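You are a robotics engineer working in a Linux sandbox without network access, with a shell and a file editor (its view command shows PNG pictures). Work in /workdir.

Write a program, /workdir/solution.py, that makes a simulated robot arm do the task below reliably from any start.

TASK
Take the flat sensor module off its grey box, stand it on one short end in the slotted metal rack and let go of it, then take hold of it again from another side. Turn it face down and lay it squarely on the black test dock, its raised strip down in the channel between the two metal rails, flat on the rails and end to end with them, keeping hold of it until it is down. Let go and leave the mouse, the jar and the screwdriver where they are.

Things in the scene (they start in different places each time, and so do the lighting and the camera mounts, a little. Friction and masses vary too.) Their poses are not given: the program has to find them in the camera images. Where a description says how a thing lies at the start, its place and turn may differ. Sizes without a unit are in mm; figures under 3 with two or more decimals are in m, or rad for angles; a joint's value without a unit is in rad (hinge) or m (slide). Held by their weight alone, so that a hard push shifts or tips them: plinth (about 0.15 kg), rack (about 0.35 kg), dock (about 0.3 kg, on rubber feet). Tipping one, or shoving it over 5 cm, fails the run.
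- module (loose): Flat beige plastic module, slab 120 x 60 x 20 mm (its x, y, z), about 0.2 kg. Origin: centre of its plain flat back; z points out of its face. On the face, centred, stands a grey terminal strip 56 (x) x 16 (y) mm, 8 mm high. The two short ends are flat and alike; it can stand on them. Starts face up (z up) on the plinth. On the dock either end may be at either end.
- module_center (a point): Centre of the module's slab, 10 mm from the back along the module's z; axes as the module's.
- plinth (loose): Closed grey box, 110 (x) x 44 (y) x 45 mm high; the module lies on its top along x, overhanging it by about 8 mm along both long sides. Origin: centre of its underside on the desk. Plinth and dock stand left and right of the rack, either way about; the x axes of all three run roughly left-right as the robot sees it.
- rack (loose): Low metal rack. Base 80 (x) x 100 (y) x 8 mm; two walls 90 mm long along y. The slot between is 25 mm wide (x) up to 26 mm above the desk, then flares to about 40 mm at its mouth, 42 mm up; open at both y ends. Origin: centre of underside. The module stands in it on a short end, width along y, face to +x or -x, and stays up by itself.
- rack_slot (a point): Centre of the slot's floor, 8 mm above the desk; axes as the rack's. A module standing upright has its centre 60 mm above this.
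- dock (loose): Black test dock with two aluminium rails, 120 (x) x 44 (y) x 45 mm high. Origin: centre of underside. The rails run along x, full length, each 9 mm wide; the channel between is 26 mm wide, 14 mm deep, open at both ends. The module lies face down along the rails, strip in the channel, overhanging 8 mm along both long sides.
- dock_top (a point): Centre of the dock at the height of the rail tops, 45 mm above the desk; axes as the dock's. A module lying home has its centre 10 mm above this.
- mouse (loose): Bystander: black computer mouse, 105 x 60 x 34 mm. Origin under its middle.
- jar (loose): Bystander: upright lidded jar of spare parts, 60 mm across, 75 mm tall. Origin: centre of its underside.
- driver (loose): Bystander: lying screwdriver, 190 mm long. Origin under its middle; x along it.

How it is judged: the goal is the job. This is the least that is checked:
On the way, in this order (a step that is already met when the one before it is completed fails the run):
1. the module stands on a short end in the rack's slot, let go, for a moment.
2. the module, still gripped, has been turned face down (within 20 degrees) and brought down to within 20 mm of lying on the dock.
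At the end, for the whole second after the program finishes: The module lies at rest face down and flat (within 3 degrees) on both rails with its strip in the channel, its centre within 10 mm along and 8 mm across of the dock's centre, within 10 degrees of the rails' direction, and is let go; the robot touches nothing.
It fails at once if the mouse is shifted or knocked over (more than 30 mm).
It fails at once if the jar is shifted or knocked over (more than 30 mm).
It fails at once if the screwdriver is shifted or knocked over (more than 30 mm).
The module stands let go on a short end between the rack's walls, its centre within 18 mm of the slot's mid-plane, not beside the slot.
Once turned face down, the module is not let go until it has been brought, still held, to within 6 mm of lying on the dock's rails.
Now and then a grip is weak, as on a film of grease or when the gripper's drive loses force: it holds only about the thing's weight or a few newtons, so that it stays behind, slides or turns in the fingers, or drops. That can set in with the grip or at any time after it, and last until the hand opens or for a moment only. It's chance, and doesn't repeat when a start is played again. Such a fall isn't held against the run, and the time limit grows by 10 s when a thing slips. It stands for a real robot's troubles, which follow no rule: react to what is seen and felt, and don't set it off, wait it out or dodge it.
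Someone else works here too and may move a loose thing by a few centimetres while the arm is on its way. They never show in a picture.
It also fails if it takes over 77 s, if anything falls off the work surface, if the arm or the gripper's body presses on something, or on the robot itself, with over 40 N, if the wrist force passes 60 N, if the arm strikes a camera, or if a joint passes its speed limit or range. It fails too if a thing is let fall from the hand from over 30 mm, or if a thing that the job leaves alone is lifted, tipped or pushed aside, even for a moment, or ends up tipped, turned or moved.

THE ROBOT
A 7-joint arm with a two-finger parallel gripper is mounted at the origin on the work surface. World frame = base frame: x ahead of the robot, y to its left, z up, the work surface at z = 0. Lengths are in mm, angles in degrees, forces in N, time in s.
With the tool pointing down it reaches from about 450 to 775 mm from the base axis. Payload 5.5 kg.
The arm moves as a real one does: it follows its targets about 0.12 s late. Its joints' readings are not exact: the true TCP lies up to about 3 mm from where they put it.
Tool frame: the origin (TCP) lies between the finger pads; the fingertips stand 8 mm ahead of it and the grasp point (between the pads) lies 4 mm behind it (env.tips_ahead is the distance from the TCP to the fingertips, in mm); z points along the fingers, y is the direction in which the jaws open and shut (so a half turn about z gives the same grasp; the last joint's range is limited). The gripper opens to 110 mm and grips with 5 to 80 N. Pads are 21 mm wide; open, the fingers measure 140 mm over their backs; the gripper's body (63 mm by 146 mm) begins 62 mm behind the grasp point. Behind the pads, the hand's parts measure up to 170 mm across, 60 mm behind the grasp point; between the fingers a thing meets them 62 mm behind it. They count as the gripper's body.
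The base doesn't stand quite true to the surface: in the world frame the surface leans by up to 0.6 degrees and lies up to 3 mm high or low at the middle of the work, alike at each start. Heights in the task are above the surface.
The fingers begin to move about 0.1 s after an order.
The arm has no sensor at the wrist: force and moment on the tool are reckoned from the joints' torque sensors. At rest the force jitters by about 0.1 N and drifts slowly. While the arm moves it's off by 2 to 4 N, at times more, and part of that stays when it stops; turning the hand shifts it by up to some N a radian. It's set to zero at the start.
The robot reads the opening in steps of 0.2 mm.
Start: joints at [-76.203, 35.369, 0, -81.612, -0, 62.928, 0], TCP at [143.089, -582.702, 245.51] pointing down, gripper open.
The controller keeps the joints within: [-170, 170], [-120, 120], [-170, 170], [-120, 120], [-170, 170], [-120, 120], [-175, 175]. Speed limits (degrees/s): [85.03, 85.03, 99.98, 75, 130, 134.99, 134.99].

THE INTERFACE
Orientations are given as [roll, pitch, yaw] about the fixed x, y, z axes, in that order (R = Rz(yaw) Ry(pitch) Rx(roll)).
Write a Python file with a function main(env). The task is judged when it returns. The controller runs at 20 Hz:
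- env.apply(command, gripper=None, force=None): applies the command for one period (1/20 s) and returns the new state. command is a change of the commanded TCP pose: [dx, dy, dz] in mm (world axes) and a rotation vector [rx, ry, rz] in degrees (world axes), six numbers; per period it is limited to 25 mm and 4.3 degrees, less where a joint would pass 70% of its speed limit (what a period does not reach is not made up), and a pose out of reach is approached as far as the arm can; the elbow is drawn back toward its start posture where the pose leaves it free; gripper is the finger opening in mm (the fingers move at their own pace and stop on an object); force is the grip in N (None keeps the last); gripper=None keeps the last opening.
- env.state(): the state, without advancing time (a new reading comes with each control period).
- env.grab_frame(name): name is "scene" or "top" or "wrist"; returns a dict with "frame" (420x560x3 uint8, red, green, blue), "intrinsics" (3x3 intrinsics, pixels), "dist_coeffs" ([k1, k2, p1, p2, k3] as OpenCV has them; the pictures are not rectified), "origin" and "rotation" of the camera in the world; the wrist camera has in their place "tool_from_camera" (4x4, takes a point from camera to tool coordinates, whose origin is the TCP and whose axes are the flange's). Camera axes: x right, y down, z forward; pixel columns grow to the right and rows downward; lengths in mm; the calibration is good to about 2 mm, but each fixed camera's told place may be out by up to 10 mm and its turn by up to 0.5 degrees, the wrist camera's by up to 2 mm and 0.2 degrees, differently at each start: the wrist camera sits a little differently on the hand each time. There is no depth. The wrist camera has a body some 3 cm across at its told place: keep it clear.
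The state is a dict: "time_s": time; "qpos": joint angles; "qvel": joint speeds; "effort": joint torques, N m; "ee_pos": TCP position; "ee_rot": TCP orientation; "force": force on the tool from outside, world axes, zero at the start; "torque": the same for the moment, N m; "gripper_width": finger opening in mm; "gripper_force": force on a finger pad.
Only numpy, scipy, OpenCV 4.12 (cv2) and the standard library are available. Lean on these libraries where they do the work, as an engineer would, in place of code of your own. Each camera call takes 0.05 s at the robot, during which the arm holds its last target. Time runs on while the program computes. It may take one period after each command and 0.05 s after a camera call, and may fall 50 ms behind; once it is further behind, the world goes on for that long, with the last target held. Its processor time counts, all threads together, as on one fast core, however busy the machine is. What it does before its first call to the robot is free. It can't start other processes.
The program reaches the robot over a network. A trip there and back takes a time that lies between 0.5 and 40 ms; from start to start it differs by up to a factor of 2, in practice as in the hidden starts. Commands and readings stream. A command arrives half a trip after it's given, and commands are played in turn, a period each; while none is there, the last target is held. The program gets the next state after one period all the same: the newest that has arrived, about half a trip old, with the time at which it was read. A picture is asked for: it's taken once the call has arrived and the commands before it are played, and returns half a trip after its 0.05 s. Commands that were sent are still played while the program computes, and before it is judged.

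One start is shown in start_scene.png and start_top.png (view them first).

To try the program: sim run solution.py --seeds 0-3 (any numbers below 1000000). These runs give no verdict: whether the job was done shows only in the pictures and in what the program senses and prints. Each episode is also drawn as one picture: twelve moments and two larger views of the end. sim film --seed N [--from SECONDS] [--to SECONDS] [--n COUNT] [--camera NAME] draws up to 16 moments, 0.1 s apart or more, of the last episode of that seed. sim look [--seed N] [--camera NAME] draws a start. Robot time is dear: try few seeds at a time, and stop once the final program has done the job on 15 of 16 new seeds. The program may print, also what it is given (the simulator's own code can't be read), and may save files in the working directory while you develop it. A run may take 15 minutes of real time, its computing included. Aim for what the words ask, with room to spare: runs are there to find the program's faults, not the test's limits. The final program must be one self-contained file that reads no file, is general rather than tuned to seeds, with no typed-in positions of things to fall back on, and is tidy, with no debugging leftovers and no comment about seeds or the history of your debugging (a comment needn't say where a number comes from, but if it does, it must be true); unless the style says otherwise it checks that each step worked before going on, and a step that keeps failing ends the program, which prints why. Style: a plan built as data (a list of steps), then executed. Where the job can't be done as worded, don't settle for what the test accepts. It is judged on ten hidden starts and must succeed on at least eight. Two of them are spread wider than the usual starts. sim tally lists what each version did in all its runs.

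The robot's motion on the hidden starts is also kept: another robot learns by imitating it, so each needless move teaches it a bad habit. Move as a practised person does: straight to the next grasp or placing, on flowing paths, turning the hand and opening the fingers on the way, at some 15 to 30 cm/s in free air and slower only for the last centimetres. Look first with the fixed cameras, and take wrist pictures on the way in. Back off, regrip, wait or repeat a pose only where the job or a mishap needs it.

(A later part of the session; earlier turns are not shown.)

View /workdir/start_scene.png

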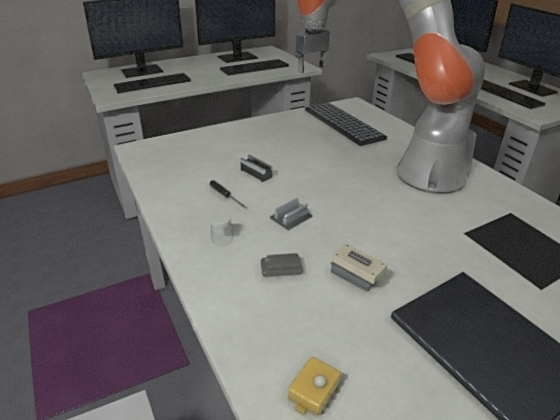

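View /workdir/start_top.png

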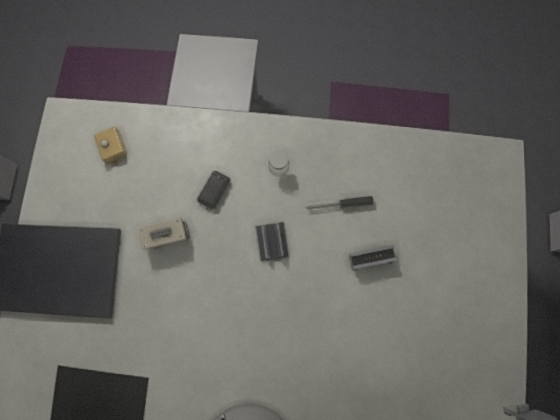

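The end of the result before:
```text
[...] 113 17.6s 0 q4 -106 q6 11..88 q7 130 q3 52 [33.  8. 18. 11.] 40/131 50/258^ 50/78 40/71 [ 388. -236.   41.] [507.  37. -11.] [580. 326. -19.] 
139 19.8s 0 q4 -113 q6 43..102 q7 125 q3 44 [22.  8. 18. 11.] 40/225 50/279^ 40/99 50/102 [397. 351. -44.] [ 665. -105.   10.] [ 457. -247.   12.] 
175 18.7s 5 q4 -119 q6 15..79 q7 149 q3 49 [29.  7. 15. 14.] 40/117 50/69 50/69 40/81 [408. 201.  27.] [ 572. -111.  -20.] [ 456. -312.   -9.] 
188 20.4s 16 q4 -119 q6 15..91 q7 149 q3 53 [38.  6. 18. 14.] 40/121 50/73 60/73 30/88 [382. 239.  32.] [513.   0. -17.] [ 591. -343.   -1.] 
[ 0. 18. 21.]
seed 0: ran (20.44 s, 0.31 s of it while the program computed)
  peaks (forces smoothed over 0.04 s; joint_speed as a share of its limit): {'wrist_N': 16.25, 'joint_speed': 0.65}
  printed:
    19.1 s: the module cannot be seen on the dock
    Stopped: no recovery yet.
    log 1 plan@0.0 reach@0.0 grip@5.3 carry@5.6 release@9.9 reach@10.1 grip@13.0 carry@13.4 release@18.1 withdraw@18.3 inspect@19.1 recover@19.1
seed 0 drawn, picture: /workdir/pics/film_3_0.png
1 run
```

```bash
cd /workdir; python3 dev/show.py 1; python3 dev/show.py 1 s 4.8 10.3;  python3 dev/show.py 1 s 16.8 18.5
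```

View /workdir/dev/m.png

View /workdir/pics/film_3_0.png

```text
top module [538.8 185.8  55. ] 67.2
top dock [ 649.5 -122.2   -0. ] 98.9
top rack [559.7  -0.1  -0. ] 101.9
2 3.46 reach module [503.8 140.3  55. ] up [-0.  0. 90.] yaw 162.2 sup 0.00 n 23 spr 14.7 hand [103.3 -16.2  30.7] 47.9
3 3.87 reach module [534.9 186.2  52.1] up [ 0. -0. 90.] yaw 157.6 sup 0.81 n 42 spr 1.7 hand [78.9 -5.5 32.3] 43.3
4 4.17 reach module [534.4 185.9  51.1] up [ 0.  -0.1 89.9] yaw 158.0 sup 0.91 n 83 spr 1.1 hand [43.1 -5.1 53.4] 40.9
5 4.62 reach module [533.9 185.4  50.3] up [ 0.  -0.1 89.9] yaw 157.9 sup 0.86 n 99 spr 1.0 hand [20.1 -1.5 39.9] 40.0
6 5.97 carry module [534.2 184.6  68.4] up [ 0.4  0.  89.6] yaw 158.1 sup 0.96 n 65 spr 0.8 hand [-0.2  0.3 -4. ] 40.0
7 7.52 carry module [555.2  30.9 129.2] up [74.9  6.9 13.3] yaw -172.2 sup 0.76 n 65 spr 0.8 hand [-0.2  0.4 -3.3] 39.7
7 7.52 carry rack [553.   11.8   0.9] up [-0.  0. 90.] yaw -168.3 sup 0.38 n 167 spr 0.8
8 7.83 carry module [558.4   8.9 123.6] up [86.   2.1  3.5] yaw -169.2 sup 0.73 n 65 spr 0.8 hand [-0.3  0.3 -3. ] 39.6
8 7.83 carry rack [545.8  58.5  -6.3] up [ 0.  0. 90.] yaw -168.3 sup 0.53 n 83 spr 1.6
9 8.57 carry module [546.3  56.8  98.4] up [89.7  0.1 -0.3] yaw -168.3 sup 0.50 n 65 spr 0.9 hand [-0.3  0.4 -3.3] 39.4
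9 8.57 carry rack [548.7  50.5  -4.7] up [-0.  0. 90.] yaw -171.7 sup 0.32 n 120 spr 1.1
10 11.97 reach rack [556.1   3.8  -1.9] up [-0.  0. 90.] yaw -170.8 sup 0.39 n 232 spr 1.2
10 11.97 reach module [544.9  60.   57. ] up [89.8 -0.2  0. ] yaw -168.1 sup 0.67 n 34 spr 5.1 hand [10.2  0.  24. ] 34.2
11 12.38 reach rack [577.9  31.8  -5.8] up [ 0. -0. 90.] yaw -168.4 sup 0.05 n 154 spr 10.8
11 12.38 reach module [545.6  58.9  55.5] up [89.1 -0.8  0.3] yaw -168.3 sup 0.60 n 77 spr 0.7 hand [13.7 -0.1 23. ] 47.4
12 13.63 carry module [545.9  59.3  68.7] up [89.1 -0.7  0.5] yaw -168.2 sup 0.90 n 26 spr 0.9 hand [-0.3  0.5 -4.6] 49.8
12 13.63 carry module [552.7  24.3  77.4] up [53.1 -0.8 36.9] yaw -168.2 sup 0.52 n 31 spr 5.9 hand [-29.7   0.2  17.3] 13.4
12 13.63 carry module [549.5  41.8  71. ] up [71.  -0.8 19. ] yaw -168.2 sup 0.64 n 27 spr 5.7 hand [-13.5   0.5   7.7] 31.3
12 13.63 carry module [544.6  65.1  69.3] up [84.1 -0.7 -5.8] yaw -168.2 sup 0.86 n 27 spr 3.2 hand [ 3.1  0.5 -9.5] 56.2
12 13.63 carry module [552.   27.4  76.5] up [58.6 -0.8 31.4] yaw -168.2 sup 0.06 n 33 spr 5.8 hand [-27.    0.1  15.5] 18.9
13 15.63 carry module [634.1 -94.8 117.7] up [ 14.1  -0.6 -75.9] yaw -170.8 sup 0.80 n 26 spr 1.0 hand [-0.3  0.5 -4.6] 49.9
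13 15.63 carry module [ 637.1 -110.4   83.9] up [ 50.5  -0.5 -39.4] yaw -170.8 sup 0.47 n 31 spr 5.9 hand [-29.4   0.7  18.8] 13.5
13 15.63 carry module [ 635.7 -101.6  100.7] up [ 33.2  -0.5 -56.8] yaw -170.8 sup 0.31 n 47 spr 5.2 hand [-14.1   0.8   7.6] 30.9
13 15.63 carry module [ 637.3 -111.9   87. ] up [ 42.7  -0.5 -47.2] yaw -170.8 sup 0.02 n 115 spr 5.7 hand [-29.4   0.6  15.3] 21.3
13 15.63 carry module [ 634.3 -100.8  151.8] up [-27.9  -0.5 -62.1] yaw -170.9 sup 0.53 n 32 spr 2.0 hand [  9.2  -0.  -37.9] 88.1
13 15.63 carry dock [ 645.2 -123.8   16.7] up [-0.1 -0.1 89.8] yaw -170.9 sup 0.75 n 146 spr 1.1
14 16.03 carry module [ 642.6 -115.5  111. ] up [  4.3  -0.3 -85.7] yaw -170.8 sup 0.74 n 26 spr 1.0 hand [-0.3  0.5 -4.5] 49.9
14 16.03 carry module [ 644.3 -125.1   75. ] up [ 40.7  -0.2 -49.3] yaw -170.8 sup 0.42 n 31 spr 5.9 hand [-29.3   0.5  19. ] 13.5
14 16.03 carry module [ 643.4 -119.9   94.6] up [ 22.4  -0.1 -67.6] yaw -170.9 sup 0.31 n 46 spr 5.0 hand [-13.5   0.5   6.2] 31.8
14 16.03 carry module [ 644.3 -129.3  145.4] up [-41.9  -0.2 -48.1] yaw -170.9 sup 0.48 n 32 spr 3.1 hand [  8.5   0.  -40.5] 83.9
14 16.03 carry module [ 643.6 -125.7  141.5] up [-31.1  -0.3 -58.9] yaw -170.8 sup 0.46 n 30 spr 4.1 hand [  9.2  -0.  -35.3] 85.3
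14 16.03 carry dock [ 646.1 -127.2   16.1] up [-0. -0. 90.] yaw -171.2 sup 0.58 n 129 spr 1.1
15 16.53 carry module [ 646.5 -127.1   91.9] up [  0.   -0.1 -89.9] yaw -171.0 sup 0.71 n 26 spr 1.0 hand [-0.3  0.5 -4.4] 50.0
15 16.53 carry module [ 646.9 -129.5   74.1] up [ 18.6  -0.1 -71.4] yaw -171.0 sup 0.27 n 46 spr 5.7 hand [-13.5   0.5   7.7] 31.4
15 16.53 carry module [ 648.4 -140.7   60. ] up [ 36.6  -0.1 -53.4] yaw -171.0 sup 0.34 n 32 spr 5.8 hand [-31.2   0.3  11.2] 13.4
15 16.53 carry module [ 647.6 -136.5   59.1] up [ 29.8   0.  -60.2] yaw -171.1 sup 0.02 n 40 spr 5.8 hand [-28.6   0.2  14.7] 20.2
15 16.53 carry module [ 647.4 -132.7   69.5] up [ 24.4  -0.  -65.6] yaw -171.0 sup 0.41 n 32 spr 5.2 hand [-18.9   0.6   9.1] 25.6
15 16.53 carry dock [ 647.2 -130.    16.4] up [-0. -0. 90.] yaw -173.8 sup 0.41 n 82 spr 1.5
16 18.08 carry module [ 646.7 -127.8   66.3] up [  0.  -0. -90.] yaw -171.1 sup 0.66 n 26 spr 1.0 hand [-0.2  0.6 -4.5] 50.0
16 18.08 carry module [ 647.3 -130.6   49.2] up [ 18.3  -0.  -71.7] yaw -171.1 sup 0.41 n 28 spr 4.9 hand [-13.4   0.7   6.8] 31.7
16 18.08 carry module [ 647.3 -135.6   30.2] up [ 36.5  -0.  -53.5] yaw -171.1 sup 0.34 n 31 spr 5.9 hand [-29.4   0.   18.2] 13.5
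16 18.08 carry module [ 647.6 -136.8   35.1] up [ 30.1  -0.  -59.9] yaw -171.2 sup 0.06 n 33 spr 5.8 hand [-27.2   0.1  13.6] 19.9
16 18.08 carry module [ 648.1 -137.4   31.1] up [ 36.9  -0.  -53.1] yaw -171.1 sup 0.49 n 51 spr 0.9 hand [-30.3   0.5  16.2] 13.1
17 19.09 inspect module [ 649.3 -139.7   26.8] up [ 36.9  -0.  -53.1] yaw -171.3 sup 0.19 n 78 spr 2.4 hand [-34.9   1.2  87.6] 13.1
4.82 [538.3 194.4  75.4] cmd [-16.5 -34.2 -79.5  -0.1  -0.2   0.1] F [ 2.4 -4.3 -5.1] w 92.0 gf 0.0 92
4.87 [537.4 192.7  71.3] cmd [-14.4 -30.6 -70.9  -0.1  -0.2   0. ] F [ 1.6 -5.1 -5.5] w 92.0 gf 0.0 92
4.92 [536.6 191.   67.4] cmd [-12.6 -27.4 -63.2  -0.1  -0.1  -0. ] F [ 2.8 -3.9 -5.5] w 92.0 gf 0.0 92
4.97 [535.8 189.5  63.8] cmd [-11.  -24.4 -56.3  -0.1  -0.1  -0. ] F [ 1.3 -4.4 -5.9] w 92.0 gf 0.0 92
5.02 [535.2 188.1  60.6] cmd [ -9.6 -21.8 -50.2  -0.   -0.1  -0. ] F [ 1.4 -4.2 -5.9] w 92.0 gf 0.0 92
5.07 [534.6 186.8  57.7] cmd [ -8.4 -19.4 -44.8  -0.   -0.1  -0. ] F [ 2.6 -4.8 -5. ] w 92.0 gf 0.0 92
5.12 [534.1 185.7  55.2] cmd [ -7.4 -17.3 -40.   -0.   -0.   -0. ] F [ 1.6 -4.8 -5.1] w 92.0 gf 0.0 92
5.17 [533.7 184.7  52.9] cmd [ -6.5 -15.5 -35.7  -0.   -0.   -0. ] F [ 1.1 -5.6 -4.2] w 92.0 gf 0.0 92
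5.22 [533.3 183.9  50.9] cmd [-0.5 -0.7 -1.5 -0.  -0.  -0. ] F [ 1.4 -5.4 -4.3] w 92.0 gf 0.0 92
5.27 [533.  183.3  49.5] cmd [ -2.7  -6.4 -14.8  -0.   -0.   -0. ] F [ 2.  -5.3 -4.6] w 92.0 gf 0.0 92
5.32 [532.9 182.9  48.7] cmd [0. 0. 0. 0. 0. 0.] F [ 2.4 -4.6 -5.6] w 92.0 gf 0.0 42
5.37 [532.8 182.7  48.2] cmd [0. 0. 0. 0. 0. 0.] F [ 2.2 -4.2 -5.1] w 92.0 gf 0.0 42
5.42 [532.7 182.6  47.9] cmd [0. 0. 0. 0. 0. 0.] F [ 2.1 -4.2 -5. ] w 83.0 gf 0.0 42
5.47 [532.7 182.5  47.8] cmd [0. 0. 0. 0. 0. 0.] F [ 2.1 -4.3 -4.8] w 66.1 gf 0.0 42
5.52 [532.7 182.5  47.8] cmd [0. 0. 0. 0. 0. 0.] F [ 1.9 -4.3 -3.7] w 59.8 gf 45.0 42
5.57 [532.7 182.5  47.9] cmd [0. 0. 0. 0. 0. 0.] F [ 1.7 -4.6 -3.5] w 59.8 gf 45.0 42
5.62 [532.7 182.5  47.9] cmd [0. 0. 0. 0. 0. 0.] F [ 1.6 -4.5 -3.3] w 59.8 gf 45.0 42
5.67 [532.7 182.5  47.9] cmd [ 0.  0. 40. -0.  0. -0.] F [ 2.2 -4.7 -6.5] w 59.8 gf 45.0 42
5.72 [532.7 182.5  48.5] cmd [-0. -0. 80.  0. -0. -0.] F [ 3.  -4.7 -9.6] w 59.8 gf 45.0 42
5.77 [532.6 182.5  50.5] cmd [  0.   0. 120.  -0.   0.   0.] F [ 1.9 -4.  -9.8] w 59.8 gf 45.0 42
5.82 [532.6 182.5  54.3] cmd [ 0.   0.  85.4 -0.  -0.  -0. ] F [ 1.7 -3.5 -9.1] w 59.8 gf 45.0 42
5.87 [532.7 182.5  58.8] cmd [ 0.3 -2.1 49.   1.1  0.1  0.1] F [ 3.2 -3.8 -6.9] w 59.8 gf 45.0 42
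5.92 [532.8 182.5  62.6] cmd [  4.5 -30.5  54.3  16.    1.9   2.2] F [ 2.7 -4.9 -8. ] w 59.8 gf 45.0 42
5.97 [532.8 182.   65.6] cmd [  7.5 -51.   54.8  26.8   3.1   3.8] F [ 2.1 -3.4 -8.3] w 59.8 gf 45.0 42
6.07 [533.3 179.3  70.5] cmd [ 10.  -68.9  60.3  36.1   4.    5.3] F [ 2.7 -2.2 -8.6] w 59.8 gf 45.0 42
6.12 [533.4 177.6  72.2] cmd [ 12.3 -85.3  66.1  44.7   4.6   6.9] F [  1.7  -0.9 -11. ] w 59.8 gf 45.0 42
6.17 [533.8 174.7  74.6] cmd [ 12.6 -86.8  62.1  45.5   4.3   7.5] F [ 2.6 -1.5 -8.8] w 59.8 gf 45.0 42
6.22 [534.4 170.9  77.5] cmd [ 13.  -89.6  60.8  47.    4.    8.1] F [ 3.  -3.8 -8.4] w 59.8 gf 45.0 42
6.27 [535.1 166.7  80.6] cmd [ 13.5 -93.3  60.9  48.9   3.7   8.8] F [ 1.8 -2.5 -8.8] w 59.8 gf 45.0 42
6.32 [535.8 162.2  83.7] cmd [ 14.1 -97.5  61.6  51.    3.3   9.6] F [ 1.7 -1.7 -6.9] w 59.8 gf 45.0 42
6.37 [536.5 157.6  86.8] cmd [  14.8 -102.    62.8   53.4    2.9   10.5] F [ 2.7 -2.1 -7.3] w 59.8 gf 45.0 42
6.42 [537.2 152.7  89.9] cmd [  15.5 -107.    64.4   55.9    2.4   11.4] F [ 0.5 -2.1 -7.2] w 59.8 gf 45.0 42
6.47 [537.9 147.6  93. ] cmd [  16.3 -112.4   66.3   58.7    1.7   12.4] F [ 1.  -1.2 -6.7] w 59.8 gf 45.0 42
6.52 [538.6 142.3  96.2] cmd [  17.2 -118.6   66.6   61.9    1.    13.6] F [ 1.9 -1.1 -7.2] w 59.8 gf 45.0 42
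6.57 [539.4 136.7  99.4] cmd [  17.8 -123.1   64.4   64.1    0.    14.5] F [ 1.2 -0.7 -7. ] w 59.8 gf 45.0 42
6.62 [540.2 130.9 102.7] cmd [  17.9 -123.5   59.9   64.3   -1.    15. ] F [ 1.1  0.2 -5.7] w 59.8 gf 45.0 42
6.67 [541.1 124.8 105.8] cmd [  18.  -123.9   55.4   64.4   -2.    15.4] F [ 1.6  0.3 -5.6] w 59.8 gf 45.0 42
6.72 [541.9 118.7 108.8] cmd [  18.  -124.3   50.8   64.5   -3.1   15.7] F [ 1.1 -0.3 -5.6] w 59.8 gf 45.0 42
6.77 [542.8 112.5 111.6] cmd [  18.1 -124.6   46.1   64.5   -4.2   16. ] F [ 0.8 -1.2 -5.8] w 59.8 gf 45.0 42
6.82 [543.7 106.3 114.1] cmd [  17.3 -119.1   39.6   61.6   -5.    15.4] F [ 1.1 -0.5 -5.1] w 59.8 gf 45.0 42
6.87 [544.5 100.2 116.4] cmd [  16.6 -114.3   33.8   59.    -5.7   14.9] F [ 0.2  1.2 -4.1] w 59.8 gf 45.0 42
6.92 [545.4  94.2 118.5] cmd [  16.  -110.2   28.8   56.8   -6.4   14.4] F [ 0.9 -0.2 -3.2] w 59.8 gf 45.0 42
6.97 [546.2  88.5 120.2] cmd [  15.5 -106.8   24.3   54.9   -7.    14. ] F [ 0.6 -0.6 -3.7] w 59.8 gf 45.0 42
7.02 [547.   82.9 121.7] cmd [  15.1 -104.1   20.3   53.4   -7.6   13.6] F [ 1.3 -0.5 -4. ] w 59.8 gf 45.0 42
7.07 [547.7  77.5 123. ] cmd [  14.8 -102.    16.6   52.2   -8.2   13.2] F [ 0.4  0.7 -3. ] w 59.8 gf 45.0 42
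7.12 [548.5  72.3 124. ] cmd [  14.6 -100.4   13.1   51.3   -8.8   12.9] F [ 1.1  1.1 -2.1] w 59.8 gf 45.0 42
7.17 [549.2  67.2 124.9] cmd [ 14.4 -99.3   9.9  50.7  -9.4  12.7] F [ 1.6  0.9 -1.5] w 59.8 gf 45.0 42
7.22 [550.   62.2 125.6] cmd [ 14.3 -98.7   6.9  50.3 -10.   12.4] F [ 1.1  1.4 -2.2] w 59.8 gf 45.0 42
7.27 [550.7  57.2 126.1] cmd [ 14.3 -98.5   3.8  50.1 -10.6  12.2] F [ 1.1  1.3 -0.9] w 59.8 gf 45.0 42
7.32 [551.4  52.3 126.5] cmd [ 14.3 -98.7   1.2  50.1 -11.3  12. ] F [ 0.6 -0.5 -1.4] w 59.8 gf 45.0 42
7.37 [552.1  47.3 126.7] cmd [ 14.4 -99.3  -1.8  50.3 -12.   11.9] F [ 0.6  0.9 -0.5] w 59.8 gf 45.0 42
7.42 [552.8  42.4 126.8] cmd [  14.5 -100.3   -5.6   50.7  -12.8   11.7] F [-0.1 -0.4 -0.9] w 59.8 gf 45.0 42
7.47 [553.5  37.4 126.6] cmd [  14.8 -101.8  -10.6   51.3  -13.6   11.6] F [ 1.9  0.3 -0.6] w 59.8 gf 45.0 42
7.52 [554.3  32.4 126.4] cmd [ 13.9 -96.2 -16.2  48.4 -13.5  10.6] F [1.2 1.  0.4] w 59.8 gf 45.0 42
7.62 [555.6  23.2 125.3] cmd [ 12.5 -87.  -20.1  42.2 -12.6   9.6] F [ 0.7  0.  -0.8] w 59.8 gf 45.0 42
7.67 [556.  21. 125.] cmd [ 11.2 -77.9 -25.7  37.2 -11.6   8.5] F [-0.   2.7  1.1] w 59.8 gf 45.0 42
7.72 [556.5  17.8 124.3] cmd [  9.9 -69.1 -33.   32.8 -10.6   7.4] F [0.3 1.1 0.1] w 59.8 gf 45.0 42
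7.78 [557.1  14.2 123. ] cmd [  8.6 -60.3 -42.9  28.6  -9.4   6.3] F [0.6 1.  1.2] w 59.8 gf 45.0 42
7.83 [557.6  10.7 121.3] cmd [  7.2 -50.1 -58.6  23.8  -8.    5.1] F [-0.4 -1.4  1.8] w 59.8 gf 45.0 42
7.92 [558.2   5.8 117.4] cmd [-33.1 135.3 -29.    3.6  -1.5   0.9] F [ 1.1 -5.1 -0.6] w 59.8 gf 45.0 42
7.97 [557.7   7.2 116.1] cmd [-43.3 178.5 -34.4   3.3  -1.4   0.7] F [ 0.6 -5.8  1.4] w 59.8 gf 45.0 42
8.03 [556.6  12.5 114.8] cmd [-42.2 174.6 -35.1   3.   -1.2   0.5] F [ 0.7 -3.1  1.7] w 59.8 gf 45.0 42
8.07 [554.8  19.9 113.3] cmd [-36.6 151.4 -34.    2.6  -1.1   0.4] F [ 1.  -0.8  1.1] w 59.8 gf 45.0 42
8.12 [553.   27.7 111.7] cmd [-29.8 123.2 -32.6   2.1  -0.8   0.3] F [-0.4  0.   1.7] w 59.8 gf 45.0 42
8.18 [551.2  35.  110.1] cmd [-23.2  96.3 -31.1   1.5  -0.6   0.2] F [-0.5 -0.2  1.4] w 59.8 gf 45.0 42
8.22 [549.7  41.2 108.5] cmd [-17.7  73.4 -29.7   0.8  -0.4   0.1] F [-1.5 -0.   2.5] w 59.8 gf 45.0 42
8.28 [548.4  46.2 106.9] cmd [-13.2  55.2 -28.6   0.1  -0.1  -0. ] F [-0.7 -0.1  2.4] w 59.8 gf 45.0 42
8.32 [547.5  50.1 105.4] cmd [ -9.7  40.6 -27.6  -0.1  -0.   -0. ] F [-0.8 -1.5  3.1] w 59.8 gf 45.0 42
8.38 [546.7  53.1 104. ] cmd [ -7.   29.3 -27.3  -0.   -0.   -0. ] F [-0.7 -1.1  1.6] w 59.8 gf 45.0 42
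8.43 [546.2  55.3 102.6] cmd [ -5.   21.  -27.6  -0.   -0.   -0. ] F [-0.7 -0.7  2. ] w 59.8 gf 45.0 42
8.47 [545.9  56.9 101.2] cmd [ -3.5  14.9 -66.9  -0.   -0.   -0. ] F [ 0.5 -1.1  2.8] w 59.8 gf 45.0 42
8.53 [545.6  58.1  99.1] cmd [ -2.5  10.5 -83.5  -0.   -0.   -0. ] F [-0.1 -1.   2.8] w 59.8 gf 45.0 42
8.57 [545.4  58.9  96. ] cmd [ -1.7   7.3 -73.2  -0.   -0.   -0. ] F [-0.3 -0.6  2.3] w 59.8 gf 45.0 42
8.68 [545.1  60.   90.2] cmd [ -1.5   5.4 -66.   -0.6  -0.4  -0. ] F [-0.5 -0.9  1.9] w 59.8 gf 45.0 42
8.72 [545.1  60.2  88. ] cmd [ -1.3   4.  -59.2  -0.7  -0.6  -0. ] F [-0.1 -0.9  2.7] w 59.8 gf 45.0 42
8.78 [545.   60.3  85.3] cmd [ -1.    2.9 -53.   -0.7  -0.5   0. ] F [ 0.6 -0.9  1.8] w 59.8 gf 45.0 42
8.82 [544.9  60.5  82.6] cmd [ -0.8   2.  -47.4  -0.6  -0.5   0. ] F [-0.3 -0.1  1.5] w 59.8 gf 45.0 42
8.88 [544.9  60.7  80. ] cmd [ -0.6   1.5 -42.5  -0.5  -0.4   0. ] F [-0.2 -0.2  1.4] w 59.8 gf 45.0 42
8.93 [544.8  60.8  77.6] cmd [ -0.4   1.  -38.   -0.4  -0.3   0. ] F [ 0.  -0.7  2.2] w 59.8 gf 45.0 42
8.97 [544.8  60.9  75.5] cmd [ -0.3   0.7 -34.   -0.3  -0.2   0. ] F [-0.3 -2.1  2.1] w 59.8 gf 45.0 42
9.03 [544.8  61.   73.6] cmd [ -0.2   0.5 -30.4  -0.2  -0.2   0. ] F [-1.5 -2.   1.6] w 59.8 gf 45.0 42
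9.07 [544.8  61.   71.8] cmd [ -0.2   0.3 -27.2  -0.2  -0.1   0. ] F [-1.3 -2.1  1.7] w 59.8 gf 45.0 42
9.12 [544.7  61.   70.3] cmd [ -0.1   0.2 -24.4  -0.1  -0.1   0. ] F [-1.  -1.2  2. ] w 59.8 gf 45.0 42
9.18 [544.7  61.1  68.9] cmd [ -0.1   0.2 -21.8  -0.1  -0.1   0. ] F [-0.4 -0.7  2.4] w 59.8 gf 45.0 42
9.22 [544.7  61.1  67.6] cmd [ -0.1   0.1 -19.6  -0.1  -0.    0. ] F [-1.  -1.4  2.6] w 59.8 gf 45.0 42
9.28 [544.7  61.1  66.5] cmd [ -0.    0.1 -17.5  -0.   -0.    0. ] F [-0.7 -0.7  3.4] w 59.8 gf 45.0 42
9.32 [544.7  61.1  65.5] cmd [ -0.    0.1 -15.7  -0.   -0.    0. ] F [-0.2 -0.6  2.9] w 59.8 gf 45.0 42
9.38 [544.7  61.1  64.6] cmd [ -0.    0.  -14.1  -0.   -0.    0. ] F [ 0.6 -0.4  2.3] w 59.8 gf 45.0 42
9.43 [544.7  61.1  63.8] cmd [ -0.    0.  -12.8  -0.   -0.    0. ] F [-0.5 -0.9  1.8] w 59.8 gf 45.0 42
9.47 [544.7  61.1  63.1] cmd [ -0.    0.  -12.3  -0.   -0.    0. ] F [ 0.3 -1.2  1.7] w 59.8 gf 45.0 42
9.53 [544.7  61.1  62.4] cmd [ -0.   0. -12.  -0.  -0.   0.] F [ 0.5 -1.2  1.5] w 59.8 gf 45.0 42
9.57 [544.7  61.1  61.8] cmd [ -0.   0. -12.  -0.  -0.   0.] F [-0.4 -1.1  1.8] w 59.8 gf 45.0 42
9.62 [544.7  61.1  61.1] cmd [ -0.   0. -12.  -0.  -0.   0.] F [-0.1 -1.1  2.1] w 59.8 gf 45.0 42
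9.68 [544.7  61.1  60.5] cmd [ -0.   0. -12.  -0.  -0.   0.] F [-0.6 -2.3  2.2] w 59.8 gf 45.0 42
9.72 [544.7  61.1  59.9] cmd [ -0.   0. -12.  -0.  -0.   0.] F [-0.2 -2.2  1.9] w 59.8 gf 45.0 42
9.78 [544.7  61.1  59.3] cmd [ -0.   0. -12.  -0.  -0.   0.] F [-0.4 -2.4  2.1] w 59.8 gf 45.0 42
9.82 [544.7  61.1  58.7] cmd [ -0.   0. -12.  -0.  -0.   0.] F [ 0.2 -2.2  2.3] w 59.8 gf 45.0 42
9.88 [544.7  61.1  58.1] cmd [ -0.   0. -12.  -0.  -0.   0.] F [-1.3 -3.5 11.2] w 59.8 gf 45.0 42
9.93 [544.7  61.3  58. ] cmd [-0.7 -0.8 23.9 -0.1  0.1 -0. ] F [-2.4 -5.5 25.4] w 59.8 gf 45.0 42
9.97 [544.8  61.3  58.1] cmd [0. 0. 0. 0. 0. 0.] F [-2.1 -3.9 15. ] w 59.8 gf 45.0 91.774
10.03 [544.8  61.2  58.2] cmd [0. 0. 0. 0. 0. 0.] F [-0.8 -1.9  8.4] w 59.8 gf 45.0 91.774
10.07 [544.8  61.1  58.1] cmd [0. 0. 0. 0. 0. 0.] F [-0.6 -2.1  5.3] w 69.0 gf 0.0 91.774
10.12 [544.7  61.1  58.1] cmd [0. 0. 0. 0. 0. 0.] F [-0.2 -1.6  5.3] w 83.0 gf 0.0 91.774
10.18 [544.7  61.1  58.2] cmd [  5.3 -24.8  30.9   0.   -0.    0. ] F [-0.  -1.6  4.7] w 88.6 gf 0.0 92
10.22 [544.8  60.6  58.8] cmd [ 10.5 -49.6  61.8  -0.    0.   -0. ] F [-0.4 -1.4  3.4] w 90.8 gf 0.0 92
10.28 [545.   59.3  60.4] cmd [ 14.5 -68.3  85.   -0.   -0.    0. ] F [-0.  -1.5  2.8] w 91.5 gf 0.0 92
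16.83 [ 645.6 -124.8   79. ] cmd [  0.1  -0.4 -24.5   0.    0.   -0. ] F [ 0.3 -0.5  1.3] w 59.8 gf 45.0 42
16.88 [ 645.6 -124.8   77.6] cmd [  0.   -0.3 -22.    0.    0.   -0. ] F [ 1.1 -1.4  2.2] w 59.8 gf 45.0 42
16.93 [ 645.6 -124.8   76.3] cmd [  0.   -0.2 -19.7   0.    0.   -0. ] F [ 0.9 -1.8  1.5] w 59.8 gf 45.0 42
16.98 [ 645.6 -124.8   75.2] cmd [  0.   -0.1 -17.7   0.    0.   -0. ] F [ 0.8 -1.8  1.8] w 59.8 gf 45.0 42
17.03 [ 645.6 -124.8   74.2] cmd [  0.   -0.1 -15.8   0.    0.   -0. ] F [ 0.5 -1.4  2.7] w 59.8 gf 45.0 42
17.08 [ 645.6 -124.9   73.3] cmd [  0.   -0.1 -14.2   0.    0.   -0. ] F [ 0.5 -0.8  3.3] w 59.8 gf 45.0 42
17.13 [ 645.6 -124.9   72.5] cmd [  0.   -0.  -12.8   0.    0.   -0. ] F [ 0.3 -1.1  3. ] w 59.8 gf 45.0 42
17.18 [ 645.6 -124.9   71.8] cmd [  0.   -0.  -12.1   0.    0.   -0. ] F [ 0.2 -0.9  2.1] w 59.8 gf 45.0 42
17.23 [ 645.6 -124.9   71.1] cmd [  0.  -0. -12.   0.   0.  -0.] F [ 0.1 -1.3  2.5] w 59.8 gf 45.0 42
17.28 [ 645.6 -124.9   70.5] cmd [  0.  -0. -12.   0.   0.  -0.] F [ 0.5 -1.2  2. ] w 59.8 gf 45.0 42
17.33 [ 645.6 -124.9   69.9] cmd [  0.  -0. -12.   0.   0.  -0.] F [ 0.3 -1.5  1.7] w 59.8 gf 45.0 42
17.38 [ 645.6 -124.9   69.3] cmd [  0.  -0. -12.   0.   0.  -0.] F [ 0.6 -2.1  1.9] w 59.8 gf 45.0 42
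17.43 [ 645.7 -124.9   68.7] cmd [  0.  -0. -12.   0.   0.  -0.] F [ 0.2 -2.3  1.8] w 59.8 gf 45.0 42
17.48 [ 645.6 -124.9   68.1] cmd [  0.  -0. -12.   0.   0.  -0.] F [-0.4 -3.   1.4] w 59.8 gf 45.0 42
17.53 [ 645.6 -124.9   67.5] cmd [  0.  -0. -12.   0.   0.  -0.] F [-0.4 -3.1  0.7] w 59.8 gf 45.0 42
17.58 [ 645.6 -124.9   66.9] cmd [  0.  -0. -12.   0.   0.  -0.] F [-0.7 -2.6  0.5] w 59.8 gf 45.0 42
17.63 [ 645.6 -124.9   66.3] cmd [  0.  -0. -12.   0.   0.  -0.] F [-0.8 -2.3 -0.1] w 59.8 gf 45.0 42
17.68 [ 645.6 -124.9   65.7] cmd [  0.  -0. -12.   0.   0.  -0.] F [-1.2 -2.2  0.3] w 59.8 gf 45.0 42
17.73 [ 645.6 -124.9   65.1] cmd [  0.  -0. -12.   0.   0.  -0.] F [-1.  -1.4  0.5] w 59.8 gf 45.0 42
17.78 [ 645.6 -124.9   64.5] cmd [ 0.  -0.  -7.4  0.   0.  -0. ] F [-1.1 -1.   1.2] w 59.8 gf 45.0 42
17.83 [ 645.6 -124.9   64. ] cmd [ 0.  -0.  -3.9  0.   0.  -0. ] F [-1.2 -0.5  0.9] w 59.8 gf 45.0 42
17.88 [ 645.6 -124.9   63.6] cmd [ 0.  -0.  -2.4  0.   0.  -0. ] F [-1.  -0.6  0.7] w 59.8 gf 45.0 42
17.93 [ 645.6 -124.9   63.3] cmd [ 0.  -0.  -1.3  0.   0.  -0. ] F [-0.4 -0.6  1.1] w 59.8 gf 45.0 42
17.98 [ 645.6 -124.9   63.2] cmd [ 0.  -0.  -0.8  0.   0.  -0. ] F [-0.5 -0.8  1.3] w 59.8 gf 45.0 42
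18.03 [ 645.6 -124.9   63.1] cmd [ 0.  -0.  -0.7  0.   0.  -0. ] F [-0.  -0.8  1.7] w 59.8 gf 45.0 42
18.08 [ 645.6 -124.9   63. ] cmd [ 0.  -0.  -0.3  0.   0.  -0. ] F [ 0.  -0.6  1.5] w 59.8 gf 45.0 42
18.19 [ 645.7 -124.9   63. ] cmd [0. 0. 0. 0. 0. 0.] F [-0.1 -0.7  1.6] w 59.8 gf 45.0 91.774
18.24 [ 645.6 -124.9   63. ] cmd [0. 0. 0. 0. 0. 0.] F [-0.2 -0.8  1.3] w 59.8 gf 45.0 91.774
18.29 [ 645.7 -124.9   63. ] cmd [0. 0. 0. 0. 0. 0.] F [ 0.3 -0.7  3.7] w 69.0 gf 0.0 91.774
18.34 [ 645.7 -124.9   63.1] cmd [0. 0. 0. 0. 0. 0.] F [ 0.2 -1.2  3.5] w 83.0 gf 0.0 91.774
18.39 [ 645.7 -124.9   63.1] cmd [  4.  -25.4  30.6   0.    0.    0. ] F [ 0.2 -0.9  3.1] w 88.6 gf 0.0 91.774
18.44 [ 645.7 -125.3   63.7] cmd [  7.9 -50.8  61.3   0.    0.    0. ] F [ 0.2 -0.3  3. ] w 90.8 gf 0.0 91.774
18.49 [ 645.9 -126.6   65.3] cmd [ 11.9 -76.2  91.9   0.    0.    0. ] F [0.7 0.7 2.8] w 91.5 gf 0.0 91.774
```

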